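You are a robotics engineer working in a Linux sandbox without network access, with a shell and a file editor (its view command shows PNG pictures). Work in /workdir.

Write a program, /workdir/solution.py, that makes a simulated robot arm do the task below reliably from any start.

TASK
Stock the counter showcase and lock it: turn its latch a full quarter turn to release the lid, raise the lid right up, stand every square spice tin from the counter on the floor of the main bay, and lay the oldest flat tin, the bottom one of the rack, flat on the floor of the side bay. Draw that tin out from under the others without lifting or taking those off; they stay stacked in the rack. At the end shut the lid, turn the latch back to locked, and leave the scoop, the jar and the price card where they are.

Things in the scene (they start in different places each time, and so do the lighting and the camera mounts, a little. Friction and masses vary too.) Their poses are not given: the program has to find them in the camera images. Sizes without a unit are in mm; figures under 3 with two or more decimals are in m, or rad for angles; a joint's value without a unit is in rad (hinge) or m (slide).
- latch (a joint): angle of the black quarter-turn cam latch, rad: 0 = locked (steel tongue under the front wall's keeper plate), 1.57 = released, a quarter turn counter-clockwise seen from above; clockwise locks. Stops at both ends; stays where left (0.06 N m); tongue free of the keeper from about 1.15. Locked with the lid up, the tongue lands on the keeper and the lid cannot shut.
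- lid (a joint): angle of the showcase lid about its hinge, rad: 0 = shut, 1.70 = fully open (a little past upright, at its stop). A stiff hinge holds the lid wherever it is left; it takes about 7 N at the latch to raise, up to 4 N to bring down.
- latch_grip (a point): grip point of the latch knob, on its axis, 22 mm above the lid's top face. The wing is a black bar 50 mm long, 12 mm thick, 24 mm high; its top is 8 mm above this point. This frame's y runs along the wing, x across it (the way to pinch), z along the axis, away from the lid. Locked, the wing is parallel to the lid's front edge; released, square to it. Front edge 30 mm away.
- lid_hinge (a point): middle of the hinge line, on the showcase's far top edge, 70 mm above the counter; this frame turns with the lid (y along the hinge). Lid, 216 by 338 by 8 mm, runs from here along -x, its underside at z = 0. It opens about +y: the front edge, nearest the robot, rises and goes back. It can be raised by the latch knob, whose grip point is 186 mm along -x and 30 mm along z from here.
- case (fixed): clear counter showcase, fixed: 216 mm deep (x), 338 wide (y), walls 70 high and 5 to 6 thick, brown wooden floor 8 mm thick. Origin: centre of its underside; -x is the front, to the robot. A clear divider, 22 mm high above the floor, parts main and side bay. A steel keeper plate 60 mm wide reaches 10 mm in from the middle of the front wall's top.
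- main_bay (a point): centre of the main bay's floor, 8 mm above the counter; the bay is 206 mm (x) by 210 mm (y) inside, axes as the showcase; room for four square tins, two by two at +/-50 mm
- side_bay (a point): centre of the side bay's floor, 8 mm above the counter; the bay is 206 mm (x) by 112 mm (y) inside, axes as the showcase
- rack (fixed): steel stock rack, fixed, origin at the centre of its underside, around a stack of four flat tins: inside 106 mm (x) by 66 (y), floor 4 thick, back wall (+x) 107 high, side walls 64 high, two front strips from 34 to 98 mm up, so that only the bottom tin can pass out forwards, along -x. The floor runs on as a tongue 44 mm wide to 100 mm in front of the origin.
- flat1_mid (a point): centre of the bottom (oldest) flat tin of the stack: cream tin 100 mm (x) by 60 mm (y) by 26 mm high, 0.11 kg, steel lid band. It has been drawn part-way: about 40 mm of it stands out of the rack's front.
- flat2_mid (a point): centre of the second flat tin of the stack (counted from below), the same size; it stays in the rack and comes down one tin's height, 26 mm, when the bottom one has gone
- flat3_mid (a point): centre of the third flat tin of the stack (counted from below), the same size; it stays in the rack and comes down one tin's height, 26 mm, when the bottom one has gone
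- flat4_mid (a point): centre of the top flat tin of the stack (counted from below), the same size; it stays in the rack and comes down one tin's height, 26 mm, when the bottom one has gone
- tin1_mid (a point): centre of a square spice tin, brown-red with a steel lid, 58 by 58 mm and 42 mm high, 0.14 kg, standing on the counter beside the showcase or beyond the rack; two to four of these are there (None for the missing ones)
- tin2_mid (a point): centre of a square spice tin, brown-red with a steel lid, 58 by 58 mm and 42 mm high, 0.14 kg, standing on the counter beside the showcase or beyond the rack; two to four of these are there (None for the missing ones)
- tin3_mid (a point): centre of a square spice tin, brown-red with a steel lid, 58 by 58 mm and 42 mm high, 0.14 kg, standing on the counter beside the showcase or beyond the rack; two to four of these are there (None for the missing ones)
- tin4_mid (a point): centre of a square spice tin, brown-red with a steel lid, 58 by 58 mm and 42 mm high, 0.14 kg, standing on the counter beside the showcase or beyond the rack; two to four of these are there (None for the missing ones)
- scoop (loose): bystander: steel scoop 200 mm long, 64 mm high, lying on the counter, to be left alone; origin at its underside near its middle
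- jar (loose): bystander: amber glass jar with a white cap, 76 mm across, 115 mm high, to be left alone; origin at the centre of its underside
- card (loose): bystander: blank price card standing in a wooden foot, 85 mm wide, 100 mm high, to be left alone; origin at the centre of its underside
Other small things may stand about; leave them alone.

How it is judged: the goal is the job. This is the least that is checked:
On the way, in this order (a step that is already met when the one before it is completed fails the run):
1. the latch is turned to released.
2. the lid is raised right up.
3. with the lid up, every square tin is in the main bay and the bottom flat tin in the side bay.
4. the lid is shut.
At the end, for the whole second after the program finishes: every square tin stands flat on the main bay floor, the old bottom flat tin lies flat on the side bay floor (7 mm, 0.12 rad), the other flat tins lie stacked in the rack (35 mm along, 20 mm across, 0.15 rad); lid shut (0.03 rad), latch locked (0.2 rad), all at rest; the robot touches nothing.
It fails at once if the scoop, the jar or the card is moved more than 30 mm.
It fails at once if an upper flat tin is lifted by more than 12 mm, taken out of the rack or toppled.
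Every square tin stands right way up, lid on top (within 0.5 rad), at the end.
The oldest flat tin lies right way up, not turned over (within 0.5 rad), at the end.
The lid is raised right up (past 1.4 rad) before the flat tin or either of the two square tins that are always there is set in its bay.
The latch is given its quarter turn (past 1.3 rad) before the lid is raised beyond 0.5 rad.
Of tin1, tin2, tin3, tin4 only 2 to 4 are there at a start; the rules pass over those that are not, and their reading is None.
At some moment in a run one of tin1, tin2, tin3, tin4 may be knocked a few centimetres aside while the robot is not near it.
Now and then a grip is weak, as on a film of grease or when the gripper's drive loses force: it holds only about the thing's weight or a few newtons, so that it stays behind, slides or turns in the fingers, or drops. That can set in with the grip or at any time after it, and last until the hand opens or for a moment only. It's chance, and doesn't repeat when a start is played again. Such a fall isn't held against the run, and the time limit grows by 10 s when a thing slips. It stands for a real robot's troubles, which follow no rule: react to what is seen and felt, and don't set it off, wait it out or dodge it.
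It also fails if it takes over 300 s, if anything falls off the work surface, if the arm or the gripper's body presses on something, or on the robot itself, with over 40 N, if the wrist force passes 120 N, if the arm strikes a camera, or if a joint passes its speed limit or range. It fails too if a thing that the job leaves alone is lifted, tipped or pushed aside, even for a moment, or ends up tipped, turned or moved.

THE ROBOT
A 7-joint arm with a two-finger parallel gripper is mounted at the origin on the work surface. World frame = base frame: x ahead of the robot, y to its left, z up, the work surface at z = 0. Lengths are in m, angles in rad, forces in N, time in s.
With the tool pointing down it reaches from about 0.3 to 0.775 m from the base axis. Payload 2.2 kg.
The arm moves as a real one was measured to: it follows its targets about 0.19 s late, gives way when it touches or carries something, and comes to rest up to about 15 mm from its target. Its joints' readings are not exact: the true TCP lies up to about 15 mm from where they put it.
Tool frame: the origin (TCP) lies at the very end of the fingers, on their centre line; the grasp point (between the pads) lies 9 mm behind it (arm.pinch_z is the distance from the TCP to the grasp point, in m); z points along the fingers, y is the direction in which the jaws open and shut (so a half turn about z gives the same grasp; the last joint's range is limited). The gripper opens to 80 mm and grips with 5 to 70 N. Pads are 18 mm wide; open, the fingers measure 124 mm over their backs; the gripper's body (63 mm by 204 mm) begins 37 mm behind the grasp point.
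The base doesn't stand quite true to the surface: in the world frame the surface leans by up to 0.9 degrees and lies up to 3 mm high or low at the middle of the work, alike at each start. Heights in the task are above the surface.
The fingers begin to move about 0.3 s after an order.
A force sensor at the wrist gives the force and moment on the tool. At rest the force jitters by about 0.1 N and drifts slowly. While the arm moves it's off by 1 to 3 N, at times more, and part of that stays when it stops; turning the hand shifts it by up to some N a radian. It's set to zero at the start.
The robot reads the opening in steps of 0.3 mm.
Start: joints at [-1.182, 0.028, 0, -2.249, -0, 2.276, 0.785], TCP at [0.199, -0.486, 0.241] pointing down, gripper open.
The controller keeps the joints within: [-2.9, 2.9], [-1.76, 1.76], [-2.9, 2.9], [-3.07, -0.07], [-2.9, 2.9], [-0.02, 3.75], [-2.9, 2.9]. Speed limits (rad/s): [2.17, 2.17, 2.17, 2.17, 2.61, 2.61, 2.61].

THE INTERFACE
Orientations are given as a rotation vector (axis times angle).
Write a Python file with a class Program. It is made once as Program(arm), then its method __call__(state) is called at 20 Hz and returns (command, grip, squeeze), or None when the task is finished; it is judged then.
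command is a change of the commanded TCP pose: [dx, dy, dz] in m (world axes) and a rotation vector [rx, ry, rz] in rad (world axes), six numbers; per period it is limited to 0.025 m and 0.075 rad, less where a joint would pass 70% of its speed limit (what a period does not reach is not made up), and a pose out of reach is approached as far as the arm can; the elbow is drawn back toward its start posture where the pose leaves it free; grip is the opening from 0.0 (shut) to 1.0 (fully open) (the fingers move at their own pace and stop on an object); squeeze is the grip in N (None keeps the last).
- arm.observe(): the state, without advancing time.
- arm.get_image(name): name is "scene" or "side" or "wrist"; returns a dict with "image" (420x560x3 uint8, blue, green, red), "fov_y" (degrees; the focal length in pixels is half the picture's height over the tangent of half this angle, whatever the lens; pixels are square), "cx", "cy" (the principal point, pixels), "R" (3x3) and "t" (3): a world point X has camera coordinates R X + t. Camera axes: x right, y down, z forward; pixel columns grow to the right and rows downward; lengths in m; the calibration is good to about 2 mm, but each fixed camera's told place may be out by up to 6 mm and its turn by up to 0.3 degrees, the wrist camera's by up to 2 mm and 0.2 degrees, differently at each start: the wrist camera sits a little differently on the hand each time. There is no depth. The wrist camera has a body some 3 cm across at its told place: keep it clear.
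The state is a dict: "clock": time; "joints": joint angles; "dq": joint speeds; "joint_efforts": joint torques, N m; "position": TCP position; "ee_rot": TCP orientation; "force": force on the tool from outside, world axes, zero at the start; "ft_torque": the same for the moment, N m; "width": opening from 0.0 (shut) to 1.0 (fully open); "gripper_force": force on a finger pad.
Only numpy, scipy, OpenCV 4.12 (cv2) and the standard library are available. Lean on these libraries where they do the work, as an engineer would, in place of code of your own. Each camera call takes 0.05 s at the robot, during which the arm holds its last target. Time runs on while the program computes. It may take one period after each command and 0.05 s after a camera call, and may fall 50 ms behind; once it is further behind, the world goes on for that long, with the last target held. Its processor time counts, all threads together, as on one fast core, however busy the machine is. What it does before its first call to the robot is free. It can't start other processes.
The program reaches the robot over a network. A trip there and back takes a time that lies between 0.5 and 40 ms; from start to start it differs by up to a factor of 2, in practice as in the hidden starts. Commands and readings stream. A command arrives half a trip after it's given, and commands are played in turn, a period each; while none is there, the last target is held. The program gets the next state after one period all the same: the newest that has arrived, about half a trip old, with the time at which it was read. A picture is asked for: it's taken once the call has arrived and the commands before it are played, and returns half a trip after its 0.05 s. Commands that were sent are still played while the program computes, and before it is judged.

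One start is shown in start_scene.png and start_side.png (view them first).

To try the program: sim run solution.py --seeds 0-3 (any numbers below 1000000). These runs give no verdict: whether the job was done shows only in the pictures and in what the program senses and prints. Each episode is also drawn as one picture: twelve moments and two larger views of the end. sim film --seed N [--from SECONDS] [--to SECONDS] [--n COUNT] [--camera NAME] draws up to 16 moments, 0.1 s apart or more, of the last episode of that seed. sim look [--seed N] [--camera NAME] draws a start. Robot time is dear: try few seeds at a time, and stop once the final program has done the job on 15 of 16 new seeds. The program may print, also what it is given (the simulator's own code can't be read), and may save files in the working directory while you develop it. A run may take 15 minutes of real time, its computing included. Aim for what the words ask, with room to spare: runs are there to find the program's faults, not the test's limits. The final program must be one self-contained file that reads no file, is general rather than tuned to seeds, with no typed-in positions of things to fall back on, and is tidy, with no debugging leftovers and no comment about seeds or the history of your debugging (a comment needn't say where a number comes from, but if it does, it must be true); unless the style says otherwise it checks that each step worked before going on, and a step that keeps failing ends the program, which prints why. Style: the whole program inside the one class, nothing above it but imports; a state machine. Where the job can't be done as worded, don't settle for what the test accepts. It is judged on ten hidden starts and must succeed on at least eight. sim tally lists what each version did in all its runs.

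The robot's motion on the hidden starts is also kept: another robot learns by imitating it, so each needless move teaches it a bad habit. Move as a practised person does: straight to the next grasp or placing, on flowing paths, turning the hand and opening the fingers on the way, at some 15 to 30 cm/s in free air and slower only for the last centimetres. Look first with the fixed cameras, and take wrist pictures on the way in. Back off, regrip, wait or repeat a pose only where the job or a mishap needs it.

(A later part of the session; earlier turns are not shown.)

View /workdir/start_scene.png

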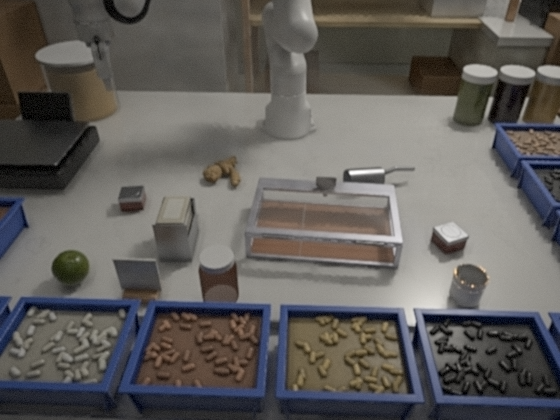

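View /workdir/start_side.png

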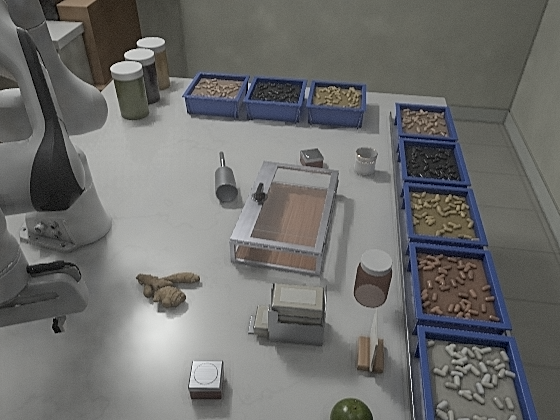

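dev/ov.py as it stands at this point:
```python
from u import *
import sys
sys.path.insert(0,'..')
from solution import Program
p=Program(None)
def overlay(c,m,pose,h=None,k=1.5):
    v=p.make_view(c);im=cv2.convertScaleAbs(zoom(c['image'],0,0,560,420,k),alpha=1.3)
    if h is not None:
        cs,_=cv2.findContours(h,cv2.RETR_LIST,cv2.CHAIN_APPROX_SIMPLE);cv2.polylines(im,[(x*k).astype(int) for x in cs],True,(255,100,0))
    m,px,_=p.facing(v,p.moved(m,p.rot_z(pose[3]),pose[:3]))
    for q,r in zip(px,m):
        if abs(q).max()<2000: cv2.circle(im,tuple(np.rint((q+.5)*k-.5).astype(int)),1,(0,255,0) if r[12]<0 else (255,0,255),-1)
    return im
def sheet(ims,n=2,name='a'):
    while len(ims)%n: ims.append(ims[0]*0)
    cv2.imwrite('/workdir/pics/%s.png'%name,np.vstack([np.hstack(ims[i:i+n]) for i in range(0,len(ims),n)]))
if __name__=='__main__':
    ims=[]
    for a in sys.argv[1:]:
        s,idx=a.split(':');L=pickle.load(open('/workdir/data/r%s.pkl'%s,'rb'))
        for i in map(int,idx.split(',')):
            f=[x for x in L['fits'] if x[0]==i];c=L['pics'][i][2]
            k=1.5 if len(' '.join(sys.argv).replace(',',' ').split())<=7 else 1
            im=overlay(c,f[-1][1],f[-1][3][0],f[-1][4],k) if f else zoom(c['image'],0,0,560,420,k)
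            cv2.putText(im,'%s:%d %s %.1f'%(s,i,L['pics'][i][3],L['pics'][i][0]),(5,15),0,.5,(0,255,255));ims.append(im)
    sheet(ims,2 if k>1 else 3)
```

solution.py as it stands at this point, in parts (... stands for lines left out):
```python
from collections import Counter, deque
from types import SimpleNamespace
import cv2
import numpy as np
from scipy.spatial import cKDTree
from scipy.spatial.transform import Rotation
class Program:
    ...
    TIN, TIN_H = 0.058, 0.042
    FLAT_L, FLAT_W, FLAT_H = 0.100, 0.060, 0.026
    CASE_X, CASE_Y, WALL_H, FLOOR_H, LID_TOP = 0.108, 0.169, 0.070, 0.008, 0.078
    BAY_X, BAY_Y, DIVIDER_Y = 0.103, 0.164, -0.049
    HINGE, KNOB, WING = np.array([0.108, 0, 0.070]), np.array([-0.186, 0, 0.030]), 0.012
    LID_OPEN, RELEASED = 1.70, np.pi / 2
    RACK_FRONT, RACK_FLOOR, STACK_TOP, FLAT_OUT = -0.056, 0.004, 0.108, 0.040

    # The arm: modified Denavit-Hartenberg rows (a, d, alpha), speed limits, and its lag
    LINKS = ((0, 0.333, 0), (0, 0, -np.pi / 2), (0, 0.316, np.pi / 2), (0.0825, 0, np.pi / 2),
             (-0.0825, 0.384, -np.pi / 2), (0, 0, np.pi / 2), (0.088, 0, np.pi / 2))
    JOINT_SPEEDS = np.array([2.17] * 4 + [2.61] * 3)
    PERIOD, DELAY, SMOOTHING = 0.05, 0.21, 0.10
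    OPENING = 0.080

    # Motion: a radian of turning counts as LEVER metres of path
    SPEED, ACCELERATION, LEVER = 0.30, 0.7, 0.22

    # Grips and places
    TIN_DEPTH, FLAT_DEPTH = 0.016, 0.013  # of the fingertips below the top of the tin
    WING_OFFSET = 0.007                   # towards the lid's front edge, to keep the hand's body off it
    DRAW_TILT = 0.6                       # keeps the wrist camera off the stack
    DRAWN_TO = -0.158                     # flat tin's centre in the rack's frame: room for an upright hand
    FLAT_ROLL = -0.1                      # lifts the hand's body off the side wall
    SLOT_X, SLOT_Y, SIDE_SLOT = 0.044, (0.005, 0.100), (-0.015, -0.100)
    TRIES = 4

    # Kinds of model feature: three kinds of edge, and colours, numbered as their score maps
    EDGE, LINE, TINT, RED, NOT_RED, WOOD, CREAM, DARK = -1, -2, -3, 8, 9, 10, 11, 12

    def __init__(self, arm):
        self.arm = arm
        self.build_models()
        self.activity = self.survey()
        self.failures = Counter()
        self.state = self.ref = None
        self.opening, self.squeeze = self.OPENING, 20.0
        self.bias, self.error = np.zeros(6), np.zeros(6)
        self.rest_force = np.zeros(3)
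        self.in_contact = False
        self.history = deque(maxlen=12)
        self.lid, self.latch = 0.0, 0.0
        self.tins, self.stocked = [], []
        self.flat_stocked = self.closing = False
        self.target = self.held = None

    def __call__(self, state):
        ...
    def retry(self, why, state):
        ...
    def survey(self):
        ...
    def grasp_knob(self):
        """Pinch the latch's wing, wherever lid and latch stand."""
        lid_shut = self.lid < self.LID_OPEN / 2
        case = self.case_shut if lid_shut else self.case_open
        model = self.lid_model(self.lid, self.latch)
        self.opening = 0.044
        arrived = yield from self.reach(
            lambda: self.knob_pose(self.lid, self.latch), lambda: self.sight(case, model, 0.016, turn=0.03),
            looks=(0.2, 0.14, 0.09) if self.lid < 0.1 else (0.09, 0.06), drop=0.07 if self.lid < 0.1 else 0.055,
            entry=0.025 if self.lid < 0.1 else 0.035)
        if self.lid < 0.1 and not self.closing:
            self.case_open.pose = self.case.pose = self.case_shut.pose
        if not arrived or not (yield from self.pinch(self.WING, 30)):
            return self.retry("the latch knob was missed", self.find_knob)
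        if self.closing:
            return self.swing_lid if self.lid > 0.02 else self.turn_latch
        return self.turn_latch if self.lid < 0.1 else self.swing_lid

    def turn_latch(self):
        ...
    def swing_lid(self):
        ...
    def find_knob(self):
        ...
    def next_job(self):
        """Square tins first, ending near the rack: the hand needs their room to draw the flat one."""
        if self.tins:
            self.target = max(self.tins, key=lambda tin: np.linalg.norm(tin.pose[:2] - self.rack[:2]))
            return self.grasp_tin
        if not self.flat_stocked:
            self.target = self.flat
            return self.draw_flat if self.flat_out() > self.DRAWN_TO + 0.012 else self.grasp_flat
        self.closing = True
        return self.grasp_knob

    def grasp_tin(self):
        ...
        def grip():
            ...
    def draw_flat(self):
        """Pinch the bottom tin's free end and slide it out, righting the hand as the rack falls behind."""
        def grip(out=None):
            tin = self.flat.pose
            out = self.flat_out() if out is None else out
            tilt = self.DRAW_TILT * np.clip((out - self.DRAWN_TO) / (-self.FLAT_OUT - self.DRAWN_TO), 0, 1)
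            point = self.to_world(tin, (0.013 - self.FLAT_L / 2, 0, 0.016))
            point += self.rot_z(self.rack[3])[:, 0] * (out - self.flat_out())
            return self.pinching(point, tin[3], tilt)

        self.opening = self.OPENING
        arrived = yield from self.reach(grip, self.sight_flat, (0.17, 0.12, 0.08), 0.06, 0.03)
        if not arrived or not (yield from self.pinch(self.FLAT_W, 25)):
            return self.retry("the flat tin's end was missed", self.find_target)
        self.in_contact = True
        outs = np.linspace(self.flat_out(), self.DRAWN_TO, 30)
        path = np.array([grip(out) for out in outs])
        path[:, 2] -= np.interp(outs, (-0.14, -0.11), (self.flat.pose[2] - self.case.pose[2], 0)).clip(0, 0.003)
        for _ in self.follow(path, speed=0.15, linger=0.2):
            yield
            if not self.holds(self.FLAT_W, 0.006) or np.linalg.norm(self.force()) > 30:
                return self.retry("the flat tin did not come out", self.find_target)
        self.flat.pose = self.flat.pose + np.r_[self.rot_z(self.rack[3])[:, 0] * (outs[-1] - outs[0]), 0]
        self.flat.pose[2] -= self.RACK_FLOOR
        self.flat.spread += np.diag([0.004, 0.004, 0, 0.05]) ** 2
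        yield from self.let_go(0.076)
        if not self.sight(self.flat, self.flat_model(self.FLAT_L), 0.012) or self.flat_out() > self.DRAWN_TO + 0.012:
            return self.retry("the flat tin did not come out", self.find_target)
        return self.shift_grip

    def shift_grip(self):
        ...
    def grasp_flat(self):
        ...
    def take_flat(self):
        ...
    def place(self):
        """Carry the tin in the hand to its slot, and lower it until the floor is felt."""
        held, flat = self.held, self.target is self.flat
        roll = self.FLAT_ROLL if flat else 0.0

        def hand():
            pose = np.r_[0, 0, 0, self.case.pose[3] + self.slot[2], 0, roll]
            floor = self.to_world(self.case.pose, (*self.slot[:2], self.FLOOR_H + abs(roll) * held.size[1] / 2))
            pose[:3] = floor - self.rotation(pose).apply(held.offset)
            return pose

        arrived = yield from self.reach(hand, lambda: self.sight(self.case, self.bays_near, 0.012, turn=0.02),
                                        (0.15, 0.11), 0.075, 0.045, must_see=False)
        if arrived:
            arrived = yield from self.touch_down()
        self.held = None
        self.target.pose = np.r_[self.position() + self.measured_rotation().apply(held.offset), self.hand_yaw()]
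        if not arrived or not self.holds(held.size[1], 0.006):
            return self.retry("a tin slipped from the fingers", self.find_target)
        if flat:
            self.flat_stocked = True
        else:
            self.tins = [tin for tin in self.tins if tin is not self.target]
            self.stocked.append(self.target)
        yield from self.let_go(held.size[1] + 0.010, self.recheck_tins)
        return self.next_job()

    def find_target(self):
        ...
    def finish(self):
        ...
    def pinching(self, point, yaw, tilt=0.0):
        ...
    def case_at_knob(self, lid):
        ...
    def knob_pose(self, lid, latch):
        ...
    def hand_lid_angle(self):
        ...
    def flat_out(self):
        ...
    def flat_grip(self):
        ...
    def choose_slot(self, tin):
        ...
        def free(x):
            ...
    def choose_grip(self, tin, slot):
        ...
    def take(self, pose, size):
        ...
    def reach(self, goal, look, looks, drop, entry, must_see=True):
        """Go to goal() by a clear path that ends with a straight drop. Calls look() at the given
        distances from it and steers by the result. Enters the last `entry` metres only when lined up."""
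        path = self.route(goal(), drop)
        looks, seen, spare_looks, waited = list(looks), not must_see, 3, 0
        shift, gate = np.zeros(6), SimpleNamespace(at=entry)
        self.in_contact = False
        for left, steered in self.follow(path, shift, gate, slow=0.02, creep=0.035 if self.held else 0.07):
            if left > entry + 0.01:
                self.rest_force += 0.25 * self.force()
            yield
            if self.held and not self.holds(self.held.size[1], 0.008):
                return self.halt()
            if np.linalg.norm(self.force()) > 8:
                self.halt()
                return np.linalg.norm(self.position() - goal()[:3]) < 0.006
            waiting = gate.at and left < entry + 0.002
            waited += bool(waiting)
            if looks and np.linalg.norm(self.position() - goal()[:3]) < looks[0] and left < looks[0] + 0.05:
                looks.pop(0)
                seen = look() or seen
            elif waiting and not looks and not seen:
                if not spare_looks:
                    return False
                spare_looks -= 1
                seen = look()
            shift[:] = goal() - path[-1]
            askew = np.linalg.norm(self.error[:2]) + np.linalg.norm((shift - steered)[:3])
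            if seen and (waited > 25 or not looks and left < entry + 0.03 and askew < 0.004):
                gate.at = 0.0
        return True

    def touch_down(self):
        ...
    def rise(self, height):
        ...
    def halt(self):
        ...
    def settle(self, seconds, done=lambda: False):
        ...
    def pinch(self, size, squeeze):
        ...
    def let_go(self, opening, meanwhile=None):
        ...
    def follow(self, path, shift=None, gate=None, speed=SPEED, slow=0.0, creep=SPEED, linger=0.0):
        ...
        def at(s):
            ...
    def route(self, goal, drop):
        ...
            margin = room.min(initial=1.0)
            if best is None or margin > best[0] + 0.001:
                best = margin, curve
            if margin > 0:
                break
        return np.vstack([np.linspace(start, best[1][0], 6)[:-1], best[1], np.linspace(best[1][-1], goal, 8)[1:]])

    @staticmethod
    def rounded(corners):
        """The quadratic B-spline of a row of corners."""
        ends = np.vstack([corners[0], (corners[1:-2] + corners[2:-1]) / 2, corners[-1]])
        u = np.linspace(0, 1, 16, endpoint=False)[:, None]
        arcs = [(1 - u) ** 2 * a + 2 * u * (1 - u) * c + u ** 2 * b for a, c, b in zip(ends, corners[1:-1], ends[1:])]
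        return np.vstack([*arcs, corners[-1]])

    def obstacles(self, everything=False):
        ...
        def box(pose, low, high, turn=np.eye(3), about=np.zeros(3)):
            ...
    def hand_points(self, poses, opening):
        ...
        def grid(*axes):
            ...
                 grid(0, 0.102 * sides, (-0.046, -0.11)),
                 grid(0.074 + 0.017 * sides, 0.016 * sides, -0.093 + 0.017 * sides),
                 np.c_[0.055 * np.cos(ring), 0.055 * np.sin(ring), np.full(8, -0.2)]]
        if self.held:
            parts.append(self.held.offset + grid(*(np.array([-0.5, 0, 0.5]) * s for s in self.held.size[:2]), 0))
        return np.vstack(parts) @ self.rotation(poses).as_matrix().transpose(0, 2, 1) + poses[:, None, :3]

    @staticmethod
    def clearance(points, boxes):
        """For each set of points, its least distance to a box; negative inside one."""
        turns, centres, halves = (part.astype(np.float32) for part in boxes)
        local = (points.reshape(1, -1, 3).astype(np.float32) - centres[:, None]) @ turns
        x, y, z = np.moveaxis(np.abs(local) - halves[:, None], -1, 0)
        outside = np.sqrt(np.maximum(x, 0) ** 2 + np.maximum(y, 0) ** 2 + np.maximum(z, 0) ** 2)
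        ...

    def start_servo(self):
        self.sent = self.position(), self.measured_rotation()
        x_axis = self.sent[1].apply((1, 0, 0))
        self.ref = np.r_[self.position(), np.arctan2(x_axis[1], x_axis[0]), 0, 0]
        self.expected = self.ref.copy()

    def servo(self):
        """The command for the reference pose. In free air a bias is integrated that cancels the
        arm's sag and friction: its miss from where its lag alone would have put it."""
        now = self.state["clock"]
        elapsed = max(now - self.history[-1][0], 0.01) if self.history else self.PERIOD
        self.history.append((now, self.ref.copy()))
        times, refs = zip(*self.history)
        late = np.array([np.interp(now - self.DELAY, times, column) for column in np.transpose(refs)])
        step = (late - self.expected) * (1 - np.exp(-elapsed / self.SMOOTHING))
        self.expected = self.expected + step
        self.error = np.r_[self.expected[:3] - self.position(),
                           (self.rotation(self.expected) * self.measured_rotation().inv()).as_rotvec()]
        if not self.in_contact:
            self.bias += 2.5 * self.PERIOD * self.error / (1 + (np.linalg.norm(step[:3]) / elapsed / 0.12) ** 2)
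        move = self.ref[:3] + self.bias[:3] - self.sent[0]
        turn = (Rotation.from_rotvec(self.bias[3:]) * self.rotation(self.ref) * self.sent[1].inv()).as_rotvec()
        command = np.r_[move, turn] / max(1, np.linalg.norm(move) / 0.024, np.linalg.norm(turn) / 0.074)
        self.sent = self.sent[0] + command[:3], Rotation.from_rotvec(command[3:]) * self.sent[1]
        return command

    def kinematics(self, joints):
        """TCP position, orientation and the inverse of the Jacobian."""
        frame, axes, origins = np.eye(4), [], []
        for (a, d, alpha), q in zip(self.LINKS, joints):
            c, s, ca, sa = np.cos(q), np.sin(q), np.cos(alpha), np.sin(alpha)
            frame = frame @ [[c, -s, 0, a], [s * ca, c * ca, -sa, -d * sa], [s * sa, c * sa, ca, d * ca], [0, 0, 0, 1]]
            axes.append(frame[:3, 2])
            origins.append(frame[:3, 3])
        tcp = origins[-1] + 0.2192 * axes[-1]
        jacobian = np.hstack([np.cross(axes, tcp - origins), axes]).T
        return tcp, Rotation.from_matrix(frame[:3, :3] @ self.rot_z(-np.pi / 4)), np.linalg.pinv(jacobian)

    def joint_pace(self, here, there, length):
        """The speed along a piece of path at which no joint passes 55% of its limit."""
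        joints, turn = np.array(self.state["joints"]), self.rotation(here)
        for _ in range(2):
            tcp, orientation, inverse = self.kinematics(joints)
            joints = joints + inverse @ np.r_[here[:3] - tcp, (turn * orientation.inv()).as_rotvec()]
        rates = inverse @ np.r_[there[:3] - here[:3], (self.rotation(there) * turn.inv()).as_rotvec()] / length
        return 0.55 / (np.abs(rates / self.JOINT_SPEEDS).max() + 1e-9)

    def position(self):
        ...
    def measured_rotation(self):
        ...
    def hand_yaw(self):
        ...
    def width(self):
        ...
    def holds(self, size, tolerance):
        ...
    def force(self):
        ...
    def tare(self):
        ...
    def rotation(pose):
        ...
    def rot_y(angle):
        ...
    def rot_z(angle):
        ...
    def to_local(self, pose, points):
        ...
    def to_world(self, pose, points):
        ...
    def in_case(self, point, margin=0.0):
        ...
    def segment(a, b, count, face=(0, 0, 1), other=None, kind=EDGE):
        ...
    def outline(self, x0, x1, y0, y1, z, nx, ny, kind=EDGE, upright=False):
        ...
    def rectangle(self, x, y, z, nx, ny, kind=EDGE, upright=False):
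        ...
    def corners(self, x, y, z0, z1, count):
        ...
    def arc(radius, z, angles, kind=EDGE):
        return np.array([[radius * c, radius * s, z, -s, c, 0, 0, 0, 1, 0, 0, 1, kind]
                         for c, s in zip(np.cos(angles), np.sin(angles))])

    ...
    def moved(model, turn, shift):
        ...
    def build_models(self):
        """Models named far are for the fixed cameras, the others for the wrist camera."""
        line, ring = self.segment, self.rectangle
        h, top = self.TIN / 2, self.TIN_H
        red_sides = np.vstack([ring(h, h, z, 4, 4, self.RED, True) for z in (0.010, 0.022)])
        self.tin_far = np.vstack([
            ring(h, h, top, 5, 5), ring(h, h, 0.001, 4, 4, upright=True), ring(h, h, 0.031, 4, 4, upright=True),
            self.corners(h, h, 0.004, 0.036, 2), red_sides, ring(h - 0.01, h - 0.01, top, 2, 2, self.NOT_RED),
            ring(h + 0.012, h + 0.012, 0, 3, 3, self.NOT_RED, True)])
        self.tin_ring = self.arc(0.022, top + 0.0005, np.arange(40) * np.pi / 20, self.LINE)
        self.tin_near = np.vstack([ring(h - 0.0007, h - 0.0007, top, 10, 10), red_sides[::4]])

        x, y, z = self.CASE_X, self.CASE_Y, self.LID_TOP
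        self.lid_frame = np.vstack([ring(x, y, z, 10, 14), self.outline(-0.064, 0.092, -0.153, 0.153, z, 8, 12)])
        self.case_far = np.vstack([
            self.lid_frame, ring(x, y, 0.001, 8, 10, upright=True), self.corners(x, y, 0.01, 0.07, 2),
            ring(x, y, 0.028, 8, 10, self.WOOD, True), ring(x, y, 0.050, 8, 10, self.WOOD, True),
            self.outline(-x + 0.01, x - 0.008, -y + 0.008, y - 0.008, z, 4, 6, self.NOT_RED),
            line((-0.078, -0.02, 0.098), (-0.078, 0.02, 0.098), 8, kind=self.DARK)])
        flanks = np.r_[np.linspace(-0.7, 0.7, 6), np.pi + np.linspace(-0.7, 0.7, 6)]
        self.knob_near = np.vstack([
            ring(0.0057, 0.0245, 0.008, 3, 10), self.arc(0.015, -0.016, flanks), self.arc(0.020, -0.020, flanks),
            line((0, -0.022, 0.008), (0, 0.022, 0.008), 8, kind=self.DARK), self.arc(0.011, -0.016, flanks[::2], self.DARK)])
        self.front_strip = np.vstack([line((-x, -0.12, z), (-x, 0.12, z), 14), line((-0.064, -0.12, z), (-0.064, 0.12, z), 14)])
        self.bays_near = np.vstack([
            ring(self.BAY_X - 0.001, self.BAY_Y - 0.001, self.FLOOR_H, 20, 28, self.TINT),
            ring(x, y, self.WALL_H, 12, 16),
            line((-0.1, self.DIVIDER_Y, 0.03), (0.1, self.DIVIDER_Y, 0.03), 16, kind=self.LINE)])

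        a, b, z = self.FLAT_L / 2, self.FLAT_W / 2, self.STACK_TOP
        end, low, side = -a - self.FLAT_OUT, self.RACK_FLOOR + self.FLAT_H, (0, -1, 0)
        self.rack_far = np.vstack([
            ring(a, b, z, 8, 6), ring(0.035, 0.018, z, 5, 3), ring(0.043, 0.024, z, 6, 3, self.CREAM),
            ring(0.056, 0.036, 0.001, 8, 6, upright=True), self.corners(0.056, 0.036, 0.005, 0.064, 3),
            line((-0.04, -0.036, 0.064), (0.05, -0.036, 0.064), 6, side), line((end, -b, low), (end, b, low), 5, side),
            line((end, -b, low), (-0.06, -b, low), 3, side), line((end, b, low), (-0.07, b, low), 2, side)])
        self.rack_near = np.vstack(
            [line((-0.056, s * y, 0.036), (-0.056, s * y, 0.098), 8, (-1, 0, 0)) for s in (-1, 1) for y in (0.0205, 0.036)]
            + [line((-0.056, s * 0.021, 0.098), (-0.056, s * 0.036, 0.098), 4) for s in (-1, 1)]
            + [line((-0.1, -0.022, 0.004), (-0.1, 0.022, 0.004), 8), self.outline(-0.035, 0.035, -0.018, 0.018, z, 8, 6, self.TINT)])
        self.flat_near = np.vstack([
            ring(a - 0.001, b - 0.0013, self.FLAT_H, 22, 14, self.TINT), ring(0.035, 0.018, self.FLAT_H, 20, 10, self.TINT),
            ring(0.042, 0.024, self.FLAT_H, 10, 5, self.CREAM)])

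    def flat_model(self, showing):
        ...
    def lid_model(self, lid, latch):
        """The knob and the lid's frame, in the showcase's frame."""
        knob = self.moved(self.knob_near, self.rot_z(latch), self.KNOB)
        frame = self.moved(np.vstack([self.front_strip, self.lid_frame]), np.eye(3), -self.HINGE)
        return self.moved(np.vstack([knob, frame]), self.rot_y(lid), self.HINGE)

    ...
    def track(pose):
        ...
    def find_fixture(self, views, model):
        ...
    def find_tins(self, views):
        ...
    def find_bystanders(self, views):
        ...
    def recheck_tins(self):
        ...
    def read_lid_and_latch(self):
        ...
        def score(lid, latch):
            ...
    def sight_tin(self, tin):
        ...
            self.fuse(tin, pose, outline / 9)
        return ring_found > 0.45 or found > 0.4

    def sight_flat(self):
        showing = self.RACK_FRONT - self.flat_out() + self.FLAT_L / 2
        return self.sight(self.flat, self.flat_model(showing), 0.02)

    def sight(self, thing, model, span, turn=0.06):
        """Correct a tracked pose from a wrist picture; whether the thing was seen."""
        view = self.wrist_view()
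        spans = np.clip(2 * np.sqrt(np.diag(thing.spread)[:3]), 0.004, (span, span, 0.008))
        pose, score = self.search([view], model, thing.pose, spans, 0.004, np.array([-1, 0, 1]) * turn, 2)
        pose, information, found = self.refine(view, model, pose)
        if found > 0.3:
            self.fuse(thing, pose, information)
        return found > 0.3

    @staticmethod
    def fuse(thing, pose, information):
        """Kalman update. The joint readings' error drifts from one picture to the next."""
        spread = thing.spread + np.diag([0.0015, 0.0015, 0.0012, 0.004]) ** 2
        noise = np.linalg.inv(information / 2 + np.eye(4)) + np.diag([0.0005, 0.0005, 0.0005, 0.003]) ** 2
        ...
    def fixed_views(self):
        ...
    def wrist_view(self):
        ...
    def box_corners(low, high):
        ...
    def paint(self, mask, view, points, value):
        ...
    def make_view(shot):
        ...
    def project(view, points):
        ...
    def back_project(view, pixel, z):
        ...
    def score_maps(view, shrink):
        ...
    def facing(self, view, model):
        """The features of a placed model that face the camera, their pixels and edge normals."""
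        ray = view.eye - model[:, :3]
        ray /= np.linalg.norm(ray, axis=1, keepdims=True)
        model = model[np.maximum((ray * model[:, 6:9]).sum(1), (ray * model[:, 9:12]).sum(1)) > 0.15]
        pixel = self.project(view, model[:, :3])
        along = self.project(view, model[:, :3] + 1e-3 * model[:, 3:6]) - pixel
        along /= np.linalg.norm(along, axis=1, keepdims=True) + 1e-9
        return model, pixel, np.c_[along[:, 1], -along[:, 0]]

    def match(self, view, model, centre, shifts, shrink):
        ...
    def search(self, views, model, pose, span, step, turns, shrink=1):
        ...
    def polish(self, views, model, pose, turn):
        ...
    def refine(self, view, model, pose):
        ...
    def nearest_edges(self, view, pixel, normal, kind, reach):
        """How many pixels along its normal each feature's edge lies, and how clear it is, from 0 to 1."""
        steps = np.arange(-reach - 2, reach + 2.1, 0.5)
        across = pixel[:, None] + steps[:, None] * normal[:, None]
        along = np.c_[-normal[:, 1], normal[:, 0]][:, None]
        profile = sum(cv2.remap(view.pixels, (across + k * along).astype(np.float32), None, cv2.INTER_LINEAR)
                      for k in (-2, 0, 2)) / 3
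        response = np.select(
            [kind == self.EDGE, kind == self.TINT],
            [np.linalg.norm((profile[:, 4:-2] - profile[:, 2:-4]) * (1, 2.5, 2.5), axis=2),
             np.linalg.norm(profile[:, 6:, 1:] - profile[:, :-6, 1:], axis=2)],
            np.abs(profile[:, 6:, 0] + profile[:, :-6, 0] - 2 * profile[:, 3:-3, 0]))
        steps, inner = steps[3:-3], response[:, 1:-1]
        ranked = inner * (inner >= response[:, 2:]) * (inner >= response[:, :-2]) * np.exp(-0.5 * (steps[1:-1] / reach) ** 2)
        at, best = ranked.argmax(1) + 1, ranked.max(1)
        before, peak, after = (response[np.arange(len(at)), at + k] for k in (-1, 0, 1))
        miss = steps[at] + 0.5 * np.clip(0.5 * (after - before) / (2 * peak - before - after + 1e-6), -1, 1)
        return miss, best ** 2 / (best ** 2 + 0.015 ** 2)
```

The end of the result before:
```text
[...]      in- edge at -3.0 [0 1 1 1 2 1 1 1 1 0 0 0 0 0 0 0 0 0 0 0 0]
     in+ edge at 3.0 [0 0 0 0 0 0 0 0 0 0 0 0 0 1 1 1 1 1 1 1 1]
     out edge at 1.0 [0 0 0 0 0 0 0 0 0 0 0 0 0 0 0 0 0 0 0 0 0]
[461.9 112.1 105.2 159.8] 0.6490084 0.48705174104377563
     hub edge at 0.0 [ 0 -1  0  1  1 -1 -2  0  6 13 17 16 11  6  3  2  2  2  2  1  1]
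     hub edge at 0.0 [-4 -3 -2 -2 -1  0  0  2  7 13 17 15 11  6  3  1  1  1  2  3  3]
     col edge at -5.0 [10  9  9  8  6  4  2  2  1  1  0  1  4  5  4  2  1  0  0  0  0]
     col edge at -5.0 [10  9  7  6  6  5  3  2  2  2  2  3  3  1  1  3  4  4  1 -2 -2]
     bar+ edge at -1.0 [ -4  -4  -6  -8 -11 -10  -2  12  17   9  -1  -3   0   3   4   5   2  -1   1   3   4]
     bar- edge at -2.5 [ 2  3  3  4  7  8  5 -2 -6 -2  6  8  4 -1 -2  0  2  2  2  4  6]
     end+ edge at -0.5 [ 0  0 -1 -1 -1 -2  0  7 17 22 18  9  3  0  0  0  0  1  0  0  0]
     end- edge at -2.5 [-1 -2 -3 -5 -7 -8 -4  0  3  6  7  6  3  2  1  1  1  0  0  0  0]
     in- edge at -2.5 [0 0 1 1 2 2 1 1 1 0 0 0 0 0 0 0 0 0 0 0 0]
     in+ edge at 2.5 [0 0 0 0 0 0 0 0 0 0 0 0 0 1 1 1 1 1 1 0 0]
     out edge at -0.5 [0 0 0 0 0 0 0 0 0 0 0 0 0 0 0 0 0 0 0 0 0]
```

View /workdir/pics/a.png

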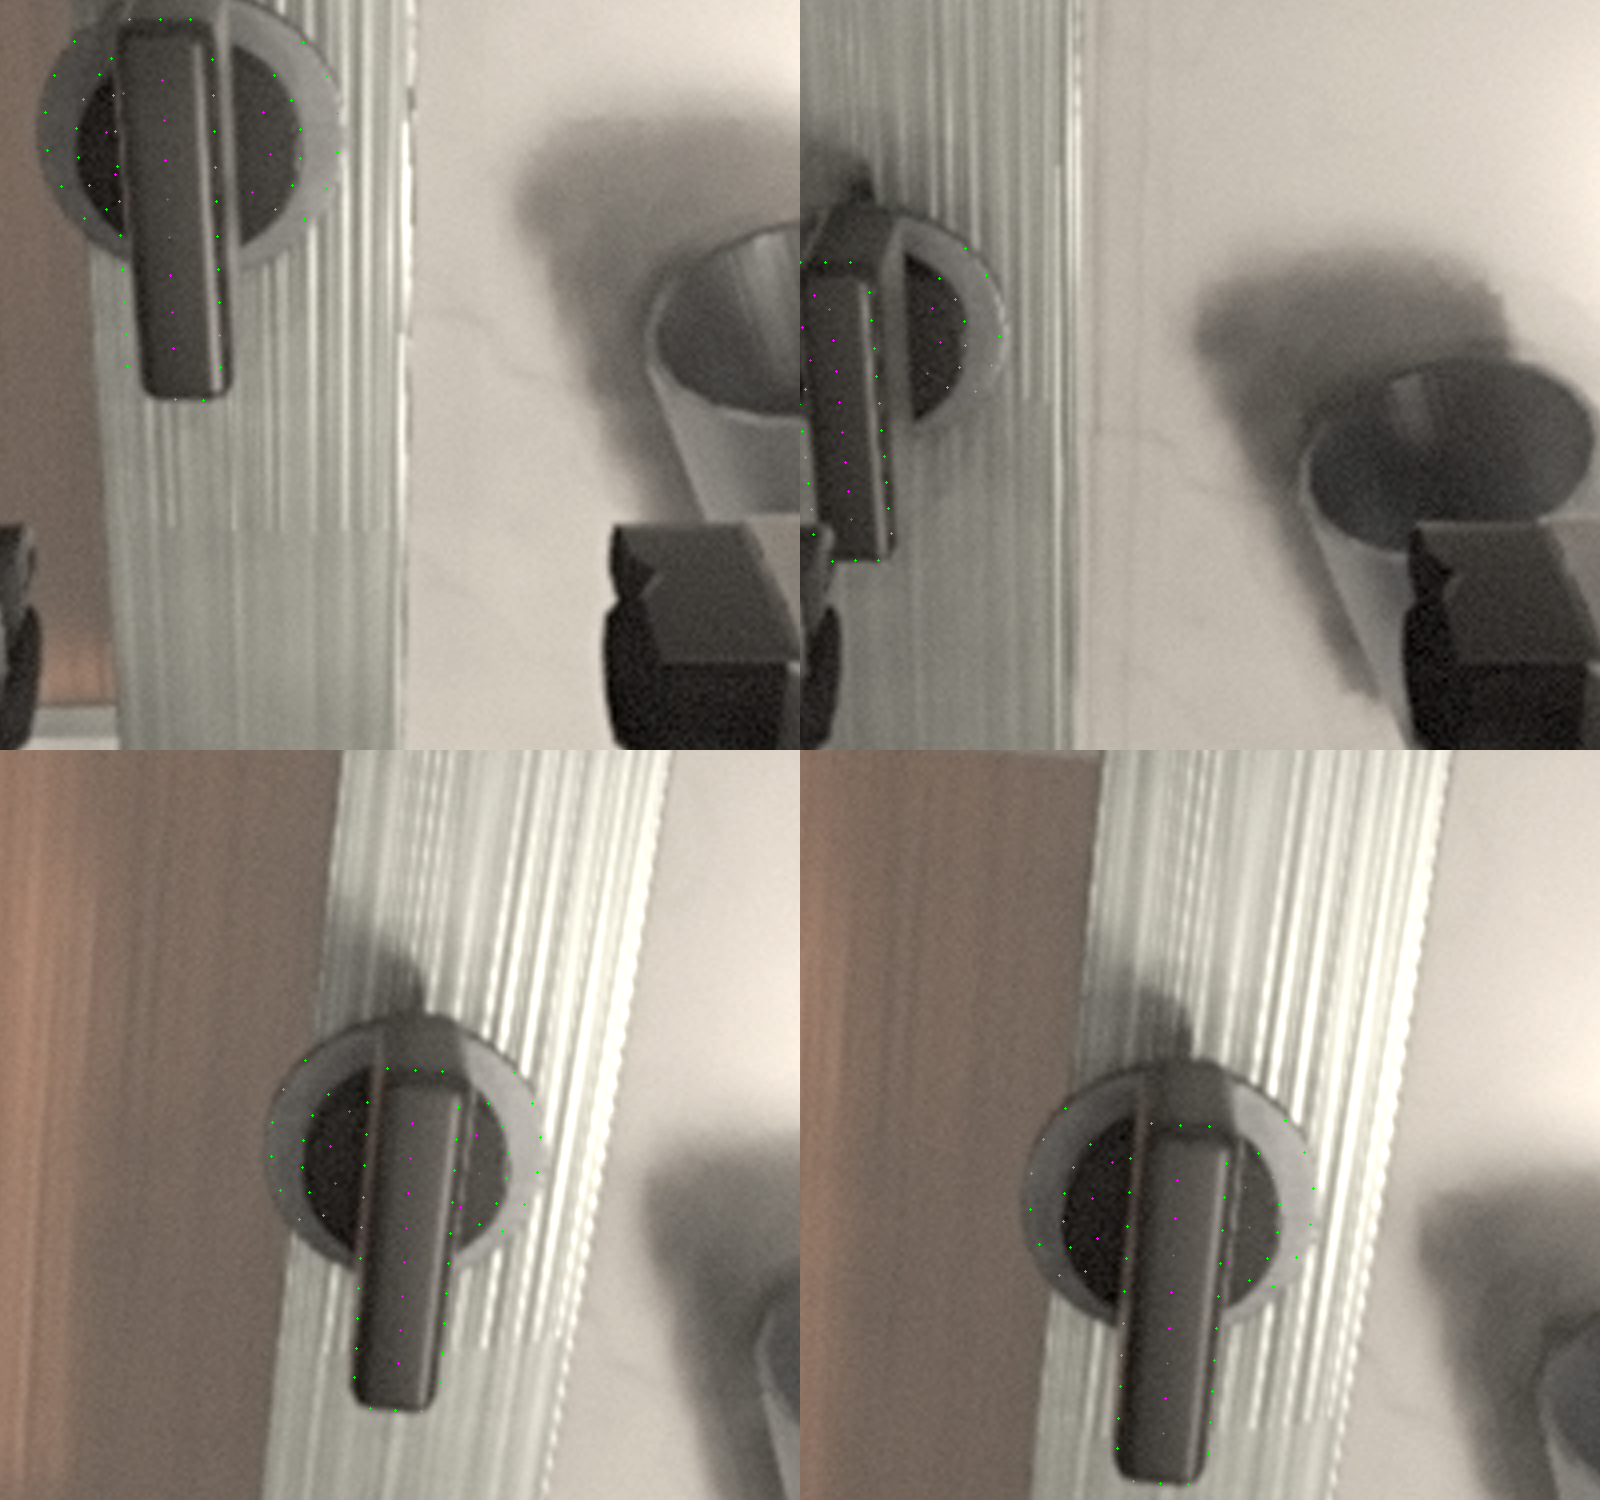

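```bash
cd /workdir; cat > dev/ed.py <<'E'
def edit(pairs,f='/workdir/solution.py'):
    s=open(f).read()
    for a,b in pairs:
        if isinstance(a,tuple):
            i=s.index(a[0]); j=s.index(a[1],i); s=s[:i]+b+s[j:]
        else:
            assert s.count(a)==1,(s.count(a),a); s=s.replace(a,b)
    open(f,'w').write(s)
E
cd dev; python3 - <<'E'
from ed import edit
edit([
("    PERIOD, DELAY, SMOOTHING = 0.05, 0.21, 0.10\n","    PERIOD, DELAY, SMOOTHING = 0.05, 0.185, 0.09\n    EXTRA_LAG = np.array([0, 0.085, 0, 0.085, 0, 0.075, 0])\n"),
("""    # Kinds of model feature: three kinds of edge, and colours, numbered as their score maps
    EDGE, LINE, TINT, RED, NOT_RED, WOOD, CREAM, DARK = -1, -2, -3, 8, 9, 10, 11, 12
""","""    # Kinds of model feature. Edges: any step, a thin line, a step in colour, a dark thing's outline.
    EDGE, LINE, TINT, RIM = -1, -2, -3, -4
    # Colours, numbered as their score maps.
    RED, NOT_RED, WOOD, CREAM, DARK = 8, 9, 10, 11, 12
"""),
("self.bias, self.error = np.zeros(6), np.zeros(6)","self.bias, self.expected_bias, self.error, self.lead = np.zeros((4, 6))"),
(("    def servo(self):","    def kinematics"),'''    def servo(self):
        """The command for the reference pose. The slower joints are led, so that all lag alike. In free
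        air a bias cancels sag and friction: the arm's miss from where its lag alone would have put it."""
        now = self.state["clock"]
        then, before = self.history[-1] if self.history else (now - self.PERIOD, self.ref)
        self.history.append((now, np.r_[self.ref, self.bias]))
        times, rows = zip(*self.history)
        late = np.array([np.interp(now - self.DELAY, times, column) for column in np.transpose(rows)])
        share = 1 - np.exp((then - now) / self.SMOOTHING)
        speed = np.linalg.norm(late[:3] - self.expected[:3]) * share / self.PERIOD
        self.expected = self.expected + share * (late[:6] - self.expected)
        self.expected_bias = self.expected_bias + share * (late[6:] - self.expected_bias)
        self.error = np.r_[self.expected[:3] - self.position(),
                           (self.rotation(self.expected) * self.measured_rotation().inv()).as_rotvec()]
        if not self.in_contact:
            self.bias = self.bias + 0.35 / (1 + (speed / 0.15) ** 2) * self.miss_to_come()
        jacobian = self.kinematics(self.state["joints"])[2]
        rates = np.linalg.pinv(jacobian) @ self.difference(before[:6], self.ref) / self.PERIOD
        self.lead = 0.5 * (self.lead + jacobian @ (self.EXTRA_LAG * rates))
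        offset = self.bias + self.lead
        move = self.ref[:3] + offset[:3] - self.sent[0]
        turn = (Rotation.from_rotvec(offset[3:]) * self.rotation(self.ref) * self.sent[1].inv()).as_rotvec()
        command = np.r_[move, turn] / max(1, np.linalg.norm(move) / 0.024, np.linalg.norm(turn) / 0.074)
        self.sent = self.sent[0] + command[:3], Rotation.from_rotvec(command[3:]) * self.sent[1]
        return command

    def miss_to_come(self):
        """What will be left of the arm's miss once the bias already sent has taken effect."""
        return self.error + self.expected_bias - self.bias

    def difference(self, here, there):
        return np.r_[there[:3] - here[:3], (self.rotation(there) * self.rotation(here).inv()).as_rotvec()]

'''),
('"""TCP position, orientation and the inverse of the Jacobian."""','"""TCP position, orientation and Jacobian."""'),
("self.rot_z(-np.pi / 4)), np.linalg.pinv(jacobian)","self.rot_z(-np.pi / 4)), jacobian"),
("""            tcp, orientation, inverse = self.kinematics(joints)
""","""            tcp, orientation, jacobian = self.kinematics(joints)
            inverse = np.linalg.pinv(jacobian)
"""),
("inverse @ np.r_[there[:3] - here[:3], (self.rotation(there) * turn.inv()).as_rotvec()] / length","inverse @ self.difference(here, there) / length"),
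("askew = np.linalg.norm(self.error[:2]) + np.linalg.norm((shift - steered)[:3])","askew = np.linalg.norm(0.5 * self.error[:2] + self.miss_to_come()[:2] + (shift - steered)[:2])"),
("return np.linalg.norm(self.position() - goal()[:3]) < 0.006","return np.linalg.norm(self.position() - goal()[:3]) < (0.015 if self.held else 0.006)"),
# models
("self.outline(-0.064, 0.092, -0.153, 0.153, z, 8, 12)])","self.outline(-0.062, 0.092, -0.153, 0.153, z, 8, 12)])"),
(("        flanks = np.r_","        a, b, z = self.FLAT_L"),'''        flanks = np.r_[np.linspace(-0.9, 0.9, 10), np.pi + np.linspace(-0.9, 0.9, 10)]
        wing, hub = [], self.arc(0.015, -0.016, flanks, self.RIM)
        for side in (-1, 1):
            for z, up in ((0.0075, 1), (-0.016, -1)):
                wing.append(line((-0.004, side * 0.025, z), (0.004, side * 0.025, z), 4, (0, side, 0), (0, 0, up), self.RIM))
                wing += [line((side * 0.006, end * 0.012, z), (side * 0.006, end * 0.024, z), 4, (side, 0, 0), (0, 0, up), self.RIM)
                         for end in (-1, 1)]
            wing += [line((side * 0.006, end * 0.025, -0.014), (side * 0.006, end * 0.025, 0.006), 4, (side, 0, 0), (0, end, 0), self.RIM)
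                     for end in (-1, 1)]
        self.knob_near = np.vstack([*wing, hub, line((0, -0.022, 0.008), (0, 0.022, 0.008), 12, kind=self.DARK),
                                    self.arc(0.011, -0.016, flanks, self.DARK)])
        self.window_near = self.outline(-0.062, 0.092, -0.153, 0.153, self.LID_TOP, 10, 50, self.TINT)
        self.bays_near = ring(self.BAY_X, self.BAY_Y, self.FLOOR_H, 24, 36, self.TINT)

'''),
("""        return np.array([[radius * c, radius * s, z, -s, c, 0, 0, 0, 1, 0, 0, 1, kind]""","""        return np.array([[radius * c, radius * s, z, -s, c, 0, 0, 0, 1, c, s, -1, kind]"""),
("np.vstack([self.front_strip, self.lid_frame]), np.eye(3)","self.window_near if lid < 0.1 else self.lid_frame, np.eye(3)"),
(("        model = model[np.maximum((ray","    def match"),'''        first, second = (ray * model[:, 6:9]).sum(1), (ray * model[:, 9:12]).sum(1)
        model = model[np.where(model[:, 12] == self.RIM, first * second < 0, np.maximum(first, second) > 0.15)]
        pixel = self.project(view, model[:, :3])
        along = self.project(view, model[:, :3] + 1e-3 * model[:, 3:6]) - pixel
        outward = self.project(view, model[:, :3] + 1e-3 * (model[:, 6:9] + model[:, 9:12])) - pixel
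        normal = np.c_[along[:, 1], -along[:, 0]] / (np.linalg.norm(along, axis=1, keepdims=True) + 1e-9)
        return model, pixel, normal * np.where((normal * outward).sum(1, keepdims=True) < 0, -1, 1)

'''),
("[kind == self.EDGE, kind == self.TINT],","[kind == self.EDGE, kind == self.TINT, kind == self.RIM],"),
("np.linalg.norm(profile[:, 6:, 1:] - profile[:, :-6, 1:], axis=2)],","np.linalg.norm(profile[:, 6:, 1:] - profile[:, :-6, 1:], axis=2),\n             np.maximum(profile[:, 4:-2, 0] - profile[:, 2:-4, 0], 0)],"),
(("    def sight(self","    @staticmethod\n    def fuse"),'''    def sight(self, thing, model, span, turn=0.06):
        """Correct a tracked pose from a wrist picture; whether the thing was seen."""
        view = self.wrist_view()
        pose, _ = self.search([view], model, thing.pose, span, 0.003, np.array([-1, 0, 1]) * turn, 2)
        pose, information, found = self.refine(view, model, pose)
        if found > 0.3:
            self.fuse(thing, pose, information)
        return found > 0.3

'''),
("self.sight(case, model, 0.016, turn=0.03)","self.sight(case, model, (0.018, 0.018, 0.012), 0.025)"),
("looks=(0.2, 0.14, 0.09) if","looks=(0.12, 0.08) if"),
("self.flat_model(self.FLAT_L), 0.012)","self.flat_model(self.FLAT_L), (0.012, 0.009, 0))"),
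("self.sight(self.case, self.bays_near, 0.012, turn=0.02)","self.sight(self.case, self.bays_near, (0.006, 0.006, 0), 0.01)"),
("self.flat_model(showing), 0.02)","self.flat_model(showing), (0.018, 0.018, 0.009))"),
("""            self.case_open.pose = self.case.pose = self.case_shut.pose
""","""            self.case_open.pose = self.case.pose = self.case_shut.pose
            self.case.spread = np.diag([0.004, 0.004, 0.001, 0.01]) ** 2
"""),
("""        if flat:
            self.flat_stocked""","""        self.case.pose = self.case.pose + (0, 0, np.clip(self.position()[2] - hand()[2], -0.004, 0.004), 0)
        if flat:
            self.flat_stocked"""),
])
E
cat > t5.py <<'E'
from ov import *
exec(open('t4.py').read().split("ims=[]")[0].split("\n",1)[1])
ims=[]
c0=np.array([.5344,.1201,0,.0969])
for c in (L['pics'][4][2],L['pics'][3][2],W[10],W[11],W[12],W[14]):
    v=p.make_view(c);v.hidden[312:,:158]=1; v.hidden[312:,402:]=1
    if len(ims)<2: v.hidden[312:,:215]=1; v.hidden[312:,345:]=1
    m=p.lid_model(0,0)
    ps,s=p.search([v],m,c0,(.018,.018,.012),.003,[-.025,0,.025],2)
    ps2,I,q=p.refine(v,m,ps);print(ps*1000,ps2*1000,s,q,np.sqrt(np.diag(np.linalg.inv(I)))*1000)
    ims.append(overlay(c,np.vstack([m,p.bays_near]),ps2,None,1.5))
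    b=p.bays_near
    for j,sl in enumerate((b[:24],b[24:60],b[60:84],b[84:])):
        if len(ims) in(4,6): prof(v,sl,ps2,j,6,1)
sheet(ims)
E
python3 t5.py
```

View /workdir/pics/a.png

```text
[540.4 120.1   6.   96.9] [540.7 121.3   3.7 101.8] 0.51175797 0.4501271906755447 [0.2 0.8 1.4 1.4]
[540.4 120.1   3.   96.9] [539.  117.1   8.8 101.7] 0.4748181 0.5432218796761009 [0.3 1.1 1.8 2.2]
[537.4 120.1   3.   96.9] [538.  118.8   3.9  97.4] 0.59656614 0.3555224826561109 [0.1 0.2 0.3 1.7]
[540.4 120.1   3.   96.9] [539.2 121.6   3.6 102.7] 0.5956112 0.5182165855174141 [0.1 0.4 0.2 1.4]
     0 edge at 3.0 [ 0  0  0  0  0  0  0  0  0  0  0  0  0  0  0  0  0 -1 -1 -1  0  0  0  0  0]
     1 edge at 6.0 [ 0  0  0  0  0  0  0  0  0  0  0  0  0  0  0  0  0  0  0  0  0  0 -1 -1 -1]
     2 edge at 0.5 [ 0  0  0  0  0  0  0  0  0 -1 -1 -1 -1 -1 -1 -1  0  0  0  0  0  0  0  0  0]
     3 edge at -0.5 [0 0 0 0 0 0 0 0 0 0 0 0 0 0 0 0 0 0 0 0 0 0 0 0 0]
[537.4 126.1   0.  121.9] [539.1 122.6   3.4 101.3] 0.46556997 0.5163967028426759 [0.1 0.7 1.3 1.5]
[534.4 114.1   3.   96.9] [534.2 114.3   2.9  96.6] 0.93584967 0.46608917947061307 [0.1 0.2 0.2 1.3]
     0 edge at 1.5 [ 0  0  0  0  0  0  0  0  0  0 -1 -1 -1 -1 -1 -2 -1 -1 -1 -1 -1  0  0  0  0]
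     1 edge at -6.0 [-1 -1 -1 -1  0  0  0  0  0  0  0  0  0  0  0  0  0  0  0  0  0  0  0  0  0]
     2 edge at 1.0 [ 0  0  0  0  0  0  0  0 -1 -1 -1 -1 -1 -2 -2 -2 -1 -1 -1  0  0  0  0  0  0]
     3 edge at -3.5 [-1 -1 -1 -1 -1 -1 -1 -1 -1 -1  0  0  0  0  0  0  0  0  0  0  0  0  0  0  0]
```

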